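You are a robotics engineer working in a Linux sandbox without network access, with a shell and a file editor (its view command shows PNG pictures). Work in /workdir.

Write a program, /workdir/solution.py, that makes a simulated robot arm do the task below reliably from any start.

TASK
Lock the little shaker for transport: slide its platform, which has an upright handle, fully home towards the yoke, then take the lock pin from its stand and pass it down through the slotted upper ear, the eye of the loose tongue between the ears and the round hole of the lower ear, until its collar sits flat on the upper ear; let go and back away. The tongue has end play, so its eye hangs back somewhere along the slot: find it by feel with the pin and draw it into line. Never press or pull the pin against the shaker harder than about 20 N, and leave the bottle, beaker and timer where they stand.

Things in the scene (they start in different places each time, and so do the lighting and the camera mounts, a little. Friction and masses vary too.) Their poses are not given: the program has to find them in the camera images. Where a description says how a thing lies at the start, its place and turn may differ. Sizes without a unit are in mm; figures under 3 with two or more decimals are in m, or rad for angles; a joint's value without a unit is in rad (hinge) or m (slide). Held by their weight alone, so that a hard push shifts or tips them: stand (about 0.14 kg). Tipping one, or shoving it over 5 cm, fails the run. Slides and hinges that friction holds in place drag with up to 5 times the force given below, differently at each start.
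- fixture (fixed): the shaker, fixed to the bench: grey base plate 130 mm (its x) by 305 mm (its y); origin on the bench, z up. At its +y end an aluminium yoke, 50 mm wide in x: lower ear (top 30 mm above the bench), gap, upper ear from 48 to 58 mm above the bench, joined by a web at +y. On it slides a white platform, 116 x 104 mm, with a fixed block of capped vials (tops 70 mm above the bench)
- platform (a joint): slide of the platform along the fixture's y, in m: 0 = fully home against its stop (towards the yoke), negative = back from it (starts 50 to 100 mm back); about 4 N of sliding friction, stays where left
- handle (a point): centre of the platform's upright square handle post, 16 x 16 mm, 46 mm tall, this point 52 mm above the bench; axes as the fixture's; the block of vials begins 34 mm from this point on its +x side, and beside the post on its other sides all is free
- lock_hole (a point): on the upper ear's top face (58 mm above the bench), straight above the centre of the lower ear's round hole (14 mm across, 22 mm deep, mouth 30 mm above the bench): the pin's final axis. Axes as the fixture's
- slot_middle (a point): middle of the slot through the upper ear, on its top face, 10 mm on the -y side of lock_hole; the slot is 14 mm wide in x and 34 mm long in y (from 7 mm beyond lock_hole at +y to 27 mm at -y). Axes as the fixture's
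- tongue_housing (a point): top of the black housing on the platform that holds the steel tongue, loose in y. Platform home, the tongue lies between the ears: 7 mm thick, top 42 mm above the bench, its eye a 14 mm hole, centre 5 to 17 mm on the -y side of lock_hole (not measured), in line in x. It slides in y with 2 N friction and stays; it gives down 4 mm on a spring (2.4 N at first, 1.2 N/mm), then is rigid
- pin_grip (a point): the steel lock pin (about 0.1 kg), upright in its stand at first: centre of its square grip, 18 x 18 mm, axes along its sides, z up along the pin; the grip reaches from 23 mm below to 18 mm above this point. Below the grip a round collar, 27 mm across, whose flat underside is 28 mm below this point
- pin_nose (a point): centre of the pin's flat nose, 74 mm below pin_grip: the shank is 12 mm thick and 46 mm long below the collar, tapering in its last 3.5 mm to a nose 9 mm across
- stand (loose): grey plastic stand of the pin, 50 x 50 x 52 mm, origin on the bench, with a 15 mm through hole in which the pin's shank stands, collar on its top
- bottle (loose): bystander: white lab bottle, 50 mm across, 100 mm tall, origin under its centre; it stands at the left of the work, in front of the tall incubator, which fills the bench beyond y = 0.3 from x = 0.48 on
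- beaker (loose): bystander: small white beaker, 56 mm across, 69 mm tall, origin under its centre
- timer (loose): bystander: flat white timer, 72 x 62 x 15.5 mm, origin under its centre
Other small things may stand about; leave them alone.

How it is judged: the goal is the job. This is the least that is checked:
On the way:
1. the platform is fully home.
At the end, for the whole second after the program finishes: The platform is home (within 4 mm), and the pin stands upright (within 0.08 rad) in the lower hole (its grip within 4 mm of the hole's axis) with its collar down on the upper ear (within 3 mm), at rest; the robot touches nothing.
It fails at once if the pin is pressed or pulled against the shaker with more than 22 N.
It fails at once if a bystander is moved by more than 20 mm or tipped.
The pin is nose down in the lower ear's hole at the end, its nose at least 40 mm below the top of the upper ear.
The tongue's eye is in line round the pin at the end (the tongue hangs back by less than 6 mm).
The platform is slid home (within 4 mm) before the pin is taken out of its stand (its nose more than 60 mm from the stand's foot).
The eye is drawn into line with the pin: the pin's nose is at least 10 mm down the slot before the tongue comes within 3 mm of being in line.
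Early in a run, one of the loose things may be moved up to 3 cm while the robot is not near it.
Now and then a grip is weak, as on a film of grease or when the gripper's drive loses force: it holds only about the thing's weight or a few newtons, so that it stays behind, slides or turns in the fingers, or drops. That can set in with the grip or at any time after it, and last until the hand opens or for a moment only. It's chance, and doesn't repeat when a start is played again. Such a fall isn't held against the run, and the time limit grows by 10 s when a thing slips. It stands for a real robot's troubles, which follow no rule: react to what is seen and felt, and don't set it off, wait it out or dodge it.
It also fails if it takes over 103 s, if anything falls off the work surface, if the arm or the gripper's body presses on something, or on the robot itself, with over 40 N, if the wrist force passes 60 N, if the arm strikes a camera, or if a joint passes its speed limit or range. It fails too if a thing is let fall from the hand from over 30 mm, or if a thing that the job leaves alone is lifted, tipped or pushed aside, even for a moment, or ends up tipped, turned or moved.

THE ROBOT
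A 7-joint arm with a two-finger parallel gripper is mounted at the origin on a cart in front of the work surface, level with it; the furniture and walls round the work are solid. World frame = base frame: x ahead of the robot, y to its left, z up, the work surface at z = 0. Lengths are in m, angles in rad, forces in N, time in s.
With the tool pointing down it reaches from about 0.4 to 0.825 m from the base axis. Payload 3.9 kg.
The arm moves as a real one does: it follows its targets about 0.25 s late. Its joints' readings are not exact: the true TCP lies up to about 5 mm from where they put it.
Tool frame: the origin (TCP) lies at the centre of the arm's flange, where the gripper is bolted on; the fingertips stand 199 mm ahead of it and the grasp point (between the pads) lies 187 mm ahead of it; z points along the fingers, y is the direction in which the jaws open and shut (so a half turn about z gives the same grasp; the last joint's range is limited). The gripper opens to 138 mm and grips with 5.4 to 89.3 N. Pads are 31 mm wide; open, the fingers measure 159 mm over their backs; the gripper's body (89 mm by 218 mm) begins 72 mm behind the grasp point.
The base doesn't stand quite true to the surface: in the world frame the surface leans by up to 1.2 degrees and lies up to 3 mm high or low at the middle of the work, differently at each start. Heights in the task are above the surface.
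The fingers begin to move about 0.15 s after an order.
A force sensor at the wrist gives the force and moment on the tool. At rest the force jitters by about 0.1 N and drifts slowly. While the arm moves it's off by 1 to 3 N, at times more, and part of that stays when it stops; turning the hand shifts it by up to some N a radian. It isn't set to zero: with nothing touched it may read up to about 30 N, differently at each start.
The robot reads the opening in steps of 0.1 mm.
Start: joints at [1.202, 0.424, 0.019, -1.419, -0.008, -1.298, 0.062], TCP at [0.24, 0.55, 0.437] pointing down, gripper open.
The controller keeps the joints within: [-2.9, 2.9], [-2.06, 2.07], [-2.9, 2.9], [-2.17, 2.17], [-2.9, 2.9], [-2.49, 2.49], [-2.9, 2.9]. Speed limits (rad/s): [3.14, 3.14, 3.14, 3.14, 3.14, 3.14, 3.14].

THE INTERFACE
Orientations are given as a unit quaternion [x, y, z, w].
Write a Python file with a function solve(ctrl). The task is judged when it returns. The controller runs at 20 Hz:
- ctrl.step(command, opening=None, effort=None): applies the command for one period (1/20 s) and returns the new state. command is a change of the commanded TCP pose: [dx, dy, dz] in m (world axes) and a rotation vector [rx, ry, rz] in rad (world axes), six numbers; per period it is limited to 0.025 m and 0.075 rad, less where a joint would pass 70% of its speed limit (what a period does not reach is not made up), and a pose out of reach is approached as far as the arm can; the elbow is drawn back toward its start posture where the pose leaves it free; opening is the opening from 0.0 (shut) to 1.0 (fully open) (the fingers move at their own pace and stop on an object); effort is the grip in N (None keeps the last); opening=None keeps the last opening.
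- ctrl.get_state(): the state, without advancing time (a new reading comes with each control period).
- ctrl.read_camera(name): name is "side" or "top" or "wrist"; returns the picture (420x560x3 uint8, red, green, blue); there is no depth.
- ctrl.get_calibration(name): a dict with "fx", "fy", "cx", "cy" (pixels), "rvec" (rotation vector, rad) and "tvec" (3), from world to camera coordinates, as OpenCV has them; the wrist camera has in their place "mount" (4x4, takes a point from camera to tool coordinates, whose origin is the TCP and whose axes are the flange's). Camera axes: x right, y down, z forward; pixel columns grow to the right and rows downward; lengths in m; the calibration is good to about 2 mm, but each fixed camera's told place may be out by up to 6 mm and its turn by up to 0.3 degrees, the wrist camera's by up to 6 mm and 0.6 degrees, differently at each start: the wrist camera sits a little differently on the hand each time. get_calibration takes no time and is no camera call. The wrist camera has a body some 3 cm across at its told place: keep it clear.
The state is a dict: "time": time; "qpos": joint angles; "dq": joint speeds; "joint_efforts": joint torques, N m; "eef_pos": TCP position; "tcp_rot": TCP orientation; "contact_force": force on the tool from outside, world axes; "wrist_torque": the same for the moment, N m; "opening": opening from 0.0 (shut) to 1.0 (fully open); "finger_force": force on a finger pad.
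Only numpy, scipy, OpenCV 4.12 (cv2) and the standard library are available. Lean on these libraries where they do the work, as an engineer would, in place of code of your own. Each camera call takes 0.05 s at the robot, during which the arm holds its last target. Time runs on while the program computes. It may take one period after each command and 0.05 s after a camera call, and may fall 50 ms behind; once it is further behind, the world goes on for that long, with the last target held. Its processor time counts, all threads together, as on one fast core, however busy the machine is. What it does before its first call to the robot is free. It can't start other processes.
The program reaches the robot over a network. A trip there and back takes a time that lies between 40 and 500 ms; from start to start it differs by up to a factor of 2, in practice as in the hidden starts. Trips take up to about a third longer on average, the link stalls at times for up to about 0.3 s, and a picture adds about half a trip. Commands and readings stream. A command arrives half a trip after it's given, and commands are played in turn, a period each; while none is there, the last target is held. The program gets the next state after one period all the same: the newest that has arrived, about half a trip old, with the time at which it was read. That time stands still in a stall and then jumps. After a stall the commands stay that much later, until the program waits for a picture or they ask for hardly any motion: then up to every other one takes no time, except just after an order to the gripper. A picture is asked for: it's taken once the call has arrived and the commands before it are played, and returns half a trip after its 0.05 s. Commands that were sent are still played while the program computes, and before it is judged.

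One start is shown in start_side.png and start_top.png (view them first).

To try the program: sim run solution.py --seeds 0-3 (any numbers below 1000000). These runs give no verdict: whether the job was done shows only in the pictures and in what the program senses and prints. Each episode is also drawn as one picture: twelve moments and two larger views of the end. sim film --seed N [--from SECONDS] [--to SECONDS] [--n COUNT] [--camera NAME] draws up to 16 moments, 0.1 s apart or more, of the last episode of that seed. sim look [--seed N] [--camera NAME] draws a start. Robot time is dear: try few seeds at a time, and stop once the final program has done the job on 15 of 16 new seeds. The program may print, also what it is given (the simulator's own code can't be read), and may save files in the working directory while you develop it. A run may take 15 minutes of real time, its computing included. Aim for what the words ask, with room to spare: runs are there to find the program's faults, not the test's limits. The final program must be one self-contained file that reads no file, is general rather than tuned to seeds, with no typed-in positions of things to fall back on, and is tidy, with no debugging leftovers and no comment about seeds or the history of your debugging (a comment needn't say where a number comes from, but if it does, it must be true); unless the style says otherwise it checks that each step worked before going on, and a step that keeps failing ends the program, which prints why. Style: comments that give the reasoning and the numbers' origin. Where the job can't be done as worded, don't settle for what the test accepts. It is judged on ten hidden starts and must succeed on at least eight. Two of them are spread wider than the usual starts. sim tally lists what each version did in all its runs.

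View /workdir/start_side.png

View /workdir/start_top.png

```bash
cd /workdir; ls -la; sim --help; nproc; python3 -c "import cv2,scipy,numpy;print(cv2.__version__,scipy.__version__,numpy.__version__)"
```

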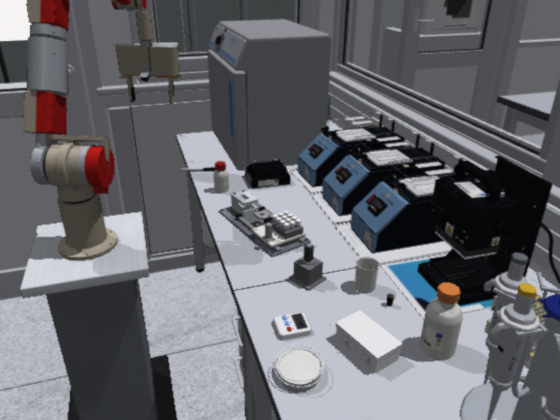

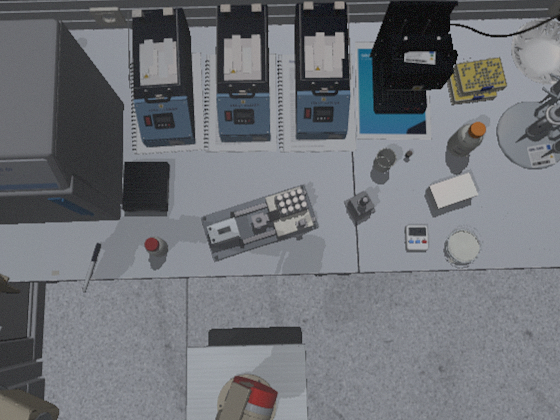

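```text
total 720
drwxr-xr-x  3 agent agent   4096 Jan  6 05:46 .
drwxr-xr-x 23 root  root    4096 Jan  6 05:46 ..
drwxr-xr-x  2 agent agent   4096 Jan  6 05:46 pics
-rw-r--r--  1 agent agent 333480 Jan  1  1970 start_side.png
-rw-r--r--  1 agent agent 387521 Jan  1  1970 start_top.png
usage: sim [-h] {run,look,film,tally} ...

positional arguments:
  {run,look,film,tally}

options:
  -h, --help            show this help message and exit
4
4.12.0 1.16.1 2.3.5
```

```bash
cd /workdir; for c in run look film tally; do sim $c --help; done; ls pics
cat > probe.py <<'E'
import numpy as np, cv2, pickle
def solve(ctrl):
    np.set_printoptions(precision=4,suppress=True)
    print(ctrl.get_state())
    for n in ['side','top','wrist']:
        print(n,ctrl.get_calibration(n))
        cv2.imwrite(f'/workdir/p_{n}.png',ctrl.read_camera(n)[:,:,::-1])
        print(ctrl.get_state()['time'])
E
sim run probe.py --seeds 0
python3 -c "
import cv2
a=cv2.imread('start_top.png')[150:290,130:420];b=cv2.imread('start_side.png')[160:300,150:440]
cv2.imwrite('z.png',cv2.resize(cv2.vconcat([a,b]),None,fx=4,fy=4,interpolation=cv2.INTER_CUBIC))"; ls . pics
```

View /workdir/z.png

```text
usage: sim run [-h] [--seeds SEEDS] [--film] program

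positional arguments:
  program

options:
  -h, --help     show this help message and exit
  --seeds SEEDS
  --film
usage: sim look [-h] [--seed SEED] [--camera CAMERA]

options:
  -h, --help       show this help message and exit
  --seed SEED
  --camera CAMERA
usage: sim film [-h] [--seed SEED] [--from START] [--to STOP] [--n N]
                [--camera CAMERA]

options:
  -h, --help       show this help message and exit
  --seed SEED
  --from START
  --to STOP
  --n N
  --camera CAMERA
usage: sim tally [-h] [program]

positional arguments:
  program

options:
  -h, --help  show this help message and exit
seed 0: ran (1.98 s)
  peaks (forces smoothed over 0.04 s; joint_speed as a share of its limit): {'wrist_N': 0.03, 'joint_speed': 0.0}
  printed:
    {'time': 0.0, 'qpos': array([ 1.2056,  0.4243,  0.0262, -1.4198, -0.0032, -1.2941,  0.0592]), 'dq': array([-0.0027, -0.002 , -0.0024,  0.0014,  0.001 ,  0.0035, -0.    ]), 'joint_efforts': array([ -0.8787, -42.6656,  -1.0539,  19.3442,  -0.9861,  -0.0968,
             0.0593]), 'eef_pos': array([0.2342, 0.5533, 0.4367]), 'tcp_rot': array([ 0.8334,  0.5526, -0.0009, -0.0041]), 'contact_force': array([  7.152 ,  13.694 , -22.9341]), 'wrist_torque': array([ 0.3202, -0.4202, -0.1535]), 'finger_force': 0.0, 'opening': 1.0000436109899693}
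    side {'fx': 476.1220327410794, 'fy': 476.1220327410794, 'cx': 277.05996207770824, 'cy': 199.21879355797887, 'rvec': array([ 2.0119, -0.3471,  0.1787]), 'tvec': array([-0.505 ,  0.1138,  1.2906])}
    0.1583
    top {'fx': 523.6471138513319, 'fy': 523.6471138513319, 'cx': 274.811898811339, 'cy': 209.0476423975375, 'rvec': array([ 2.1202, -2.1165,  0.1909]), 'tvec': array([-0.0731,  0.5257,  1.3603])}
    0.4083
    wrist {'fx': 321.2243618444471, 'fy': 321.2243618444471, 'cx': 282.9288722486288, 'cy': 212.92409947012587, 'mount': array([[-0.0006, -0.9598, -0.2805,  0.0841],
           [ 1.    , -0.0003, -0.0011,  0.0161],
           [ 0.001 , -0.2805,  0.9598,  0.0214],
           [ 0.    ,  0.    ,  0.    ,  1.    ]])}
    0.6333
1 run
.:
p_side.png
p_top.png
p_wrist.png
pics
probe.py
start_side.png
start_top.png
z.png

pics:
```

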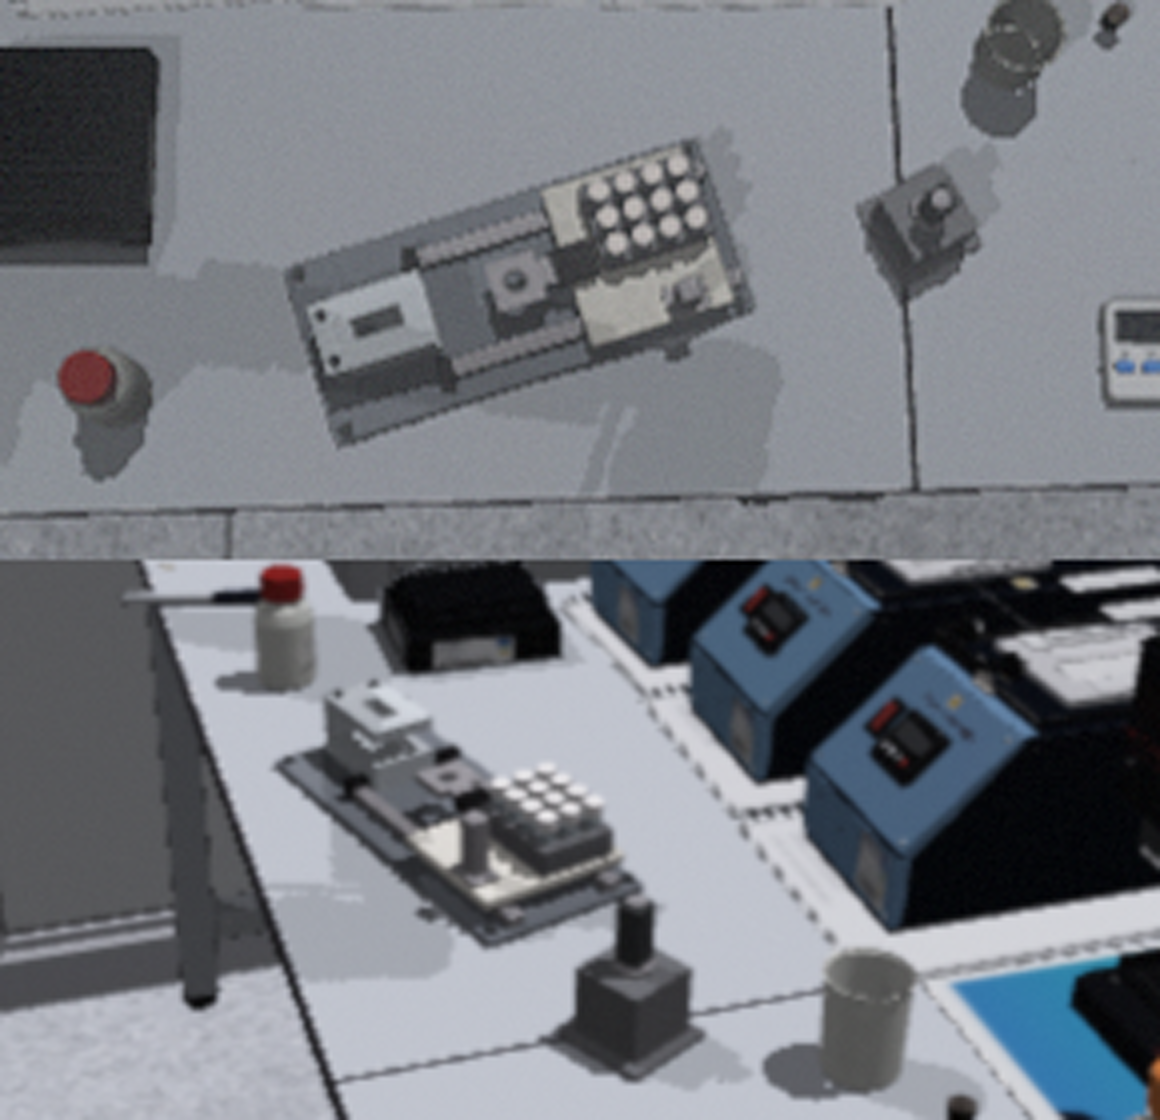

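```bash
cd /workdir; for s in 1 2 3 4 5 6 7 8; do sim look --seed $s --camera top; done; ls . pics
```

```text
picture: /workdir/pics/look_1.png
picture: /workdir/pics/look_2.png
picture: /workdir/pics/look_3.png
picture: /workdir/pics/look_4.png
picture: /workdir/pics/look_5.png
picture: /workdir/pics/look_6.png
picture: /workdir/pics/look_7.png
picture: /workdir/pics/look_8.png
.:
p_side.png
p_top.png
p_wrist.png
pics
probe.py
start_side.png
start_top.png
z.png

pics:
look_1.png
look_2.png
look_3.png
look_4.png
look_5.png
look_6.png
look_7.png
look_8.png
```

```bash
cd /workdir; for s in $(seq 9 24); do sim look --seed $s --camera top >/dev/null; done; python3 -c "
import cv2
I=[cv2.imread(f'pics/look_{s}.png') for s in range(1,25)]
print(I[0].shape)
I=[i[110:300,100:480] for i in I]
cv2.imwrite('z.png',cv2.vconcat([cv2.hconcat(I[k:k+4]) for k in range(0,24,4)]))"
```

View /workdir/z.png

```text
(420, 560, 3)
```

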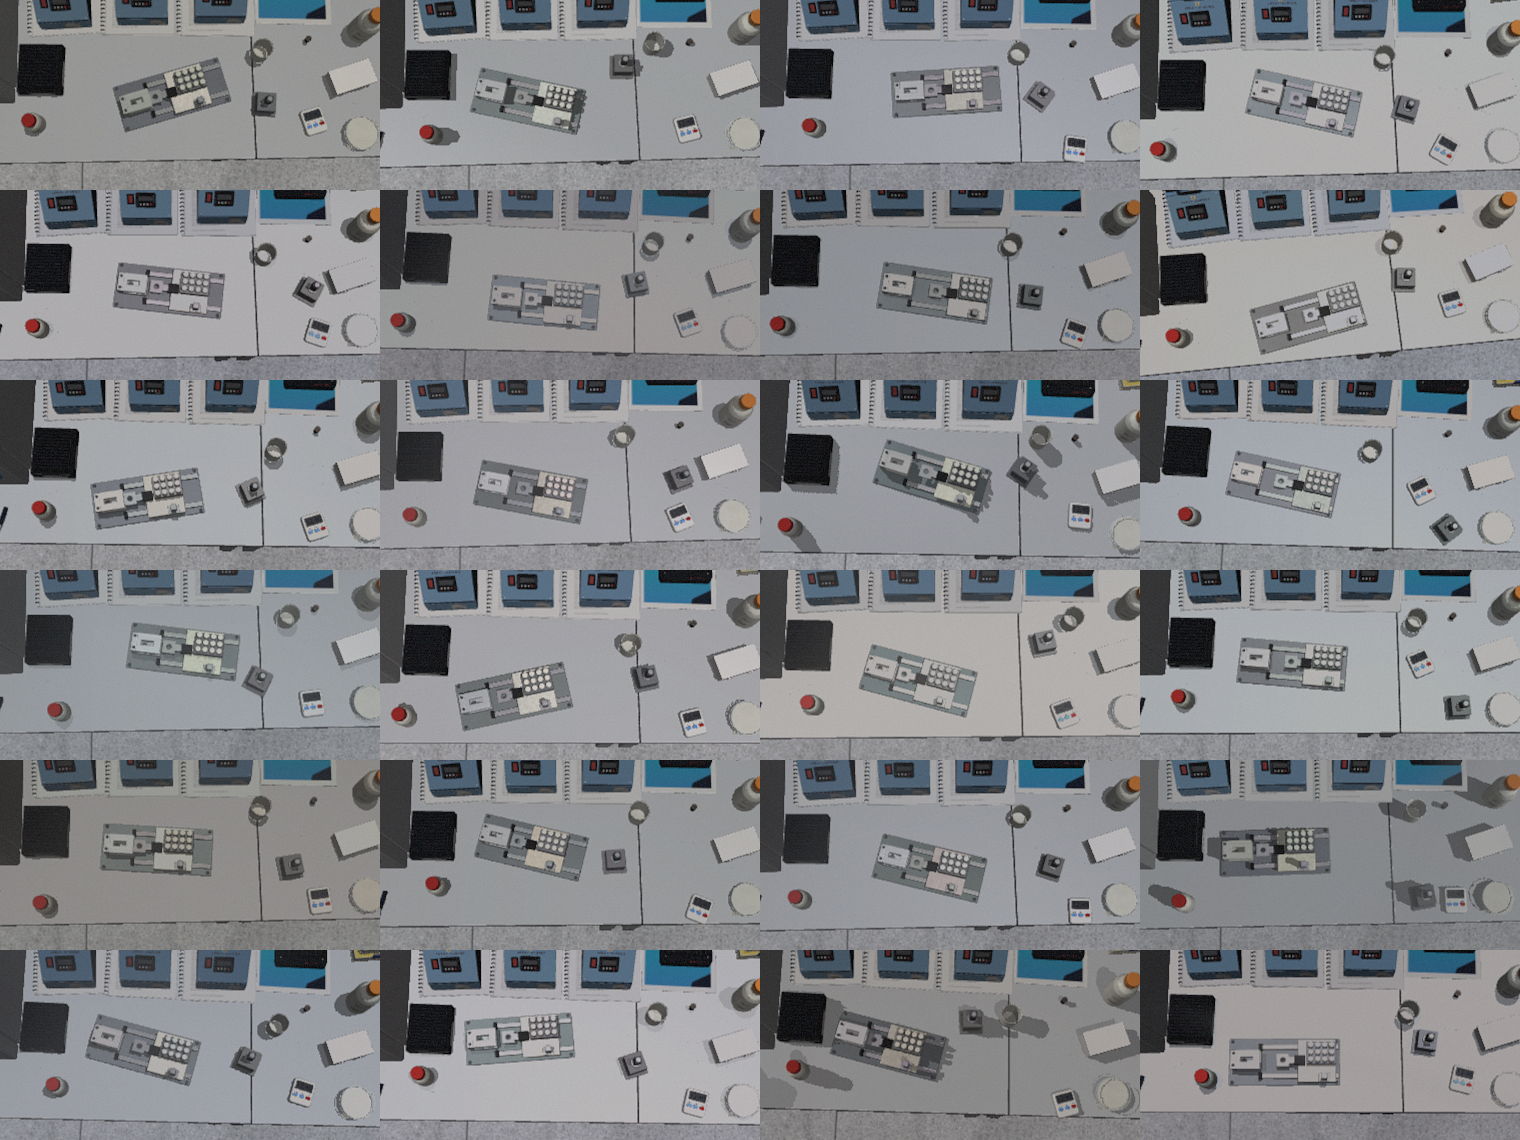

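```bash
cd /workdir; cat > t.py <<'E'
import numpy as np, cv2
from scipy.spatial.transform import Rotation as R
K=np.array([[523.647,0,274.81],[0,523.647,209.05],[0,0,1]]);Rm=R.from_rotvec([2.1202,-2.1165,0.1909]).as_matrix();t=np.array([-0.0731,0.5257,1.3603])
print(-Rm.T@t)
im=cv2.imread('p_top.png')
xs=np.arange(0.9,0.3,-0.001);ys=np.arange(0.6,-0.7,-0.001)
Y,X=np.meshgrid(ys,xs);P=np.stack([X,Y,0*X+0.0],-1)@Rm.T+t;uv=P@K.T;uv=(uv[...,:2]/uv[...,2:]).astype('f4')
o=cv2.remap(im,uv[...,0],uv[...,1],cv2.INTER_CUBIC)
for k in range(0,1300,100): cv2.line(o,(k,0),(k,600),(0,255,0),1);cv2.putText(o,f'{0.6-k/1000:.1f}',(k+2,12),0,.4,(0,255,255))
for k in range(0,600,100): cv2.line(o,(0,k),(1300,k),(0,255,0),1);cv2.putText(o,f'{0.9-k/1000:.1f}',(2,k+24),0,.4,(0,255,255))
cv2.imwrite('z.png',o)
E
python3 t.py
```

View /workdir/z.png

View /workdir/p_wrist.png

```text
[ 0.26138812 -0.08504127  1.43407267]
```

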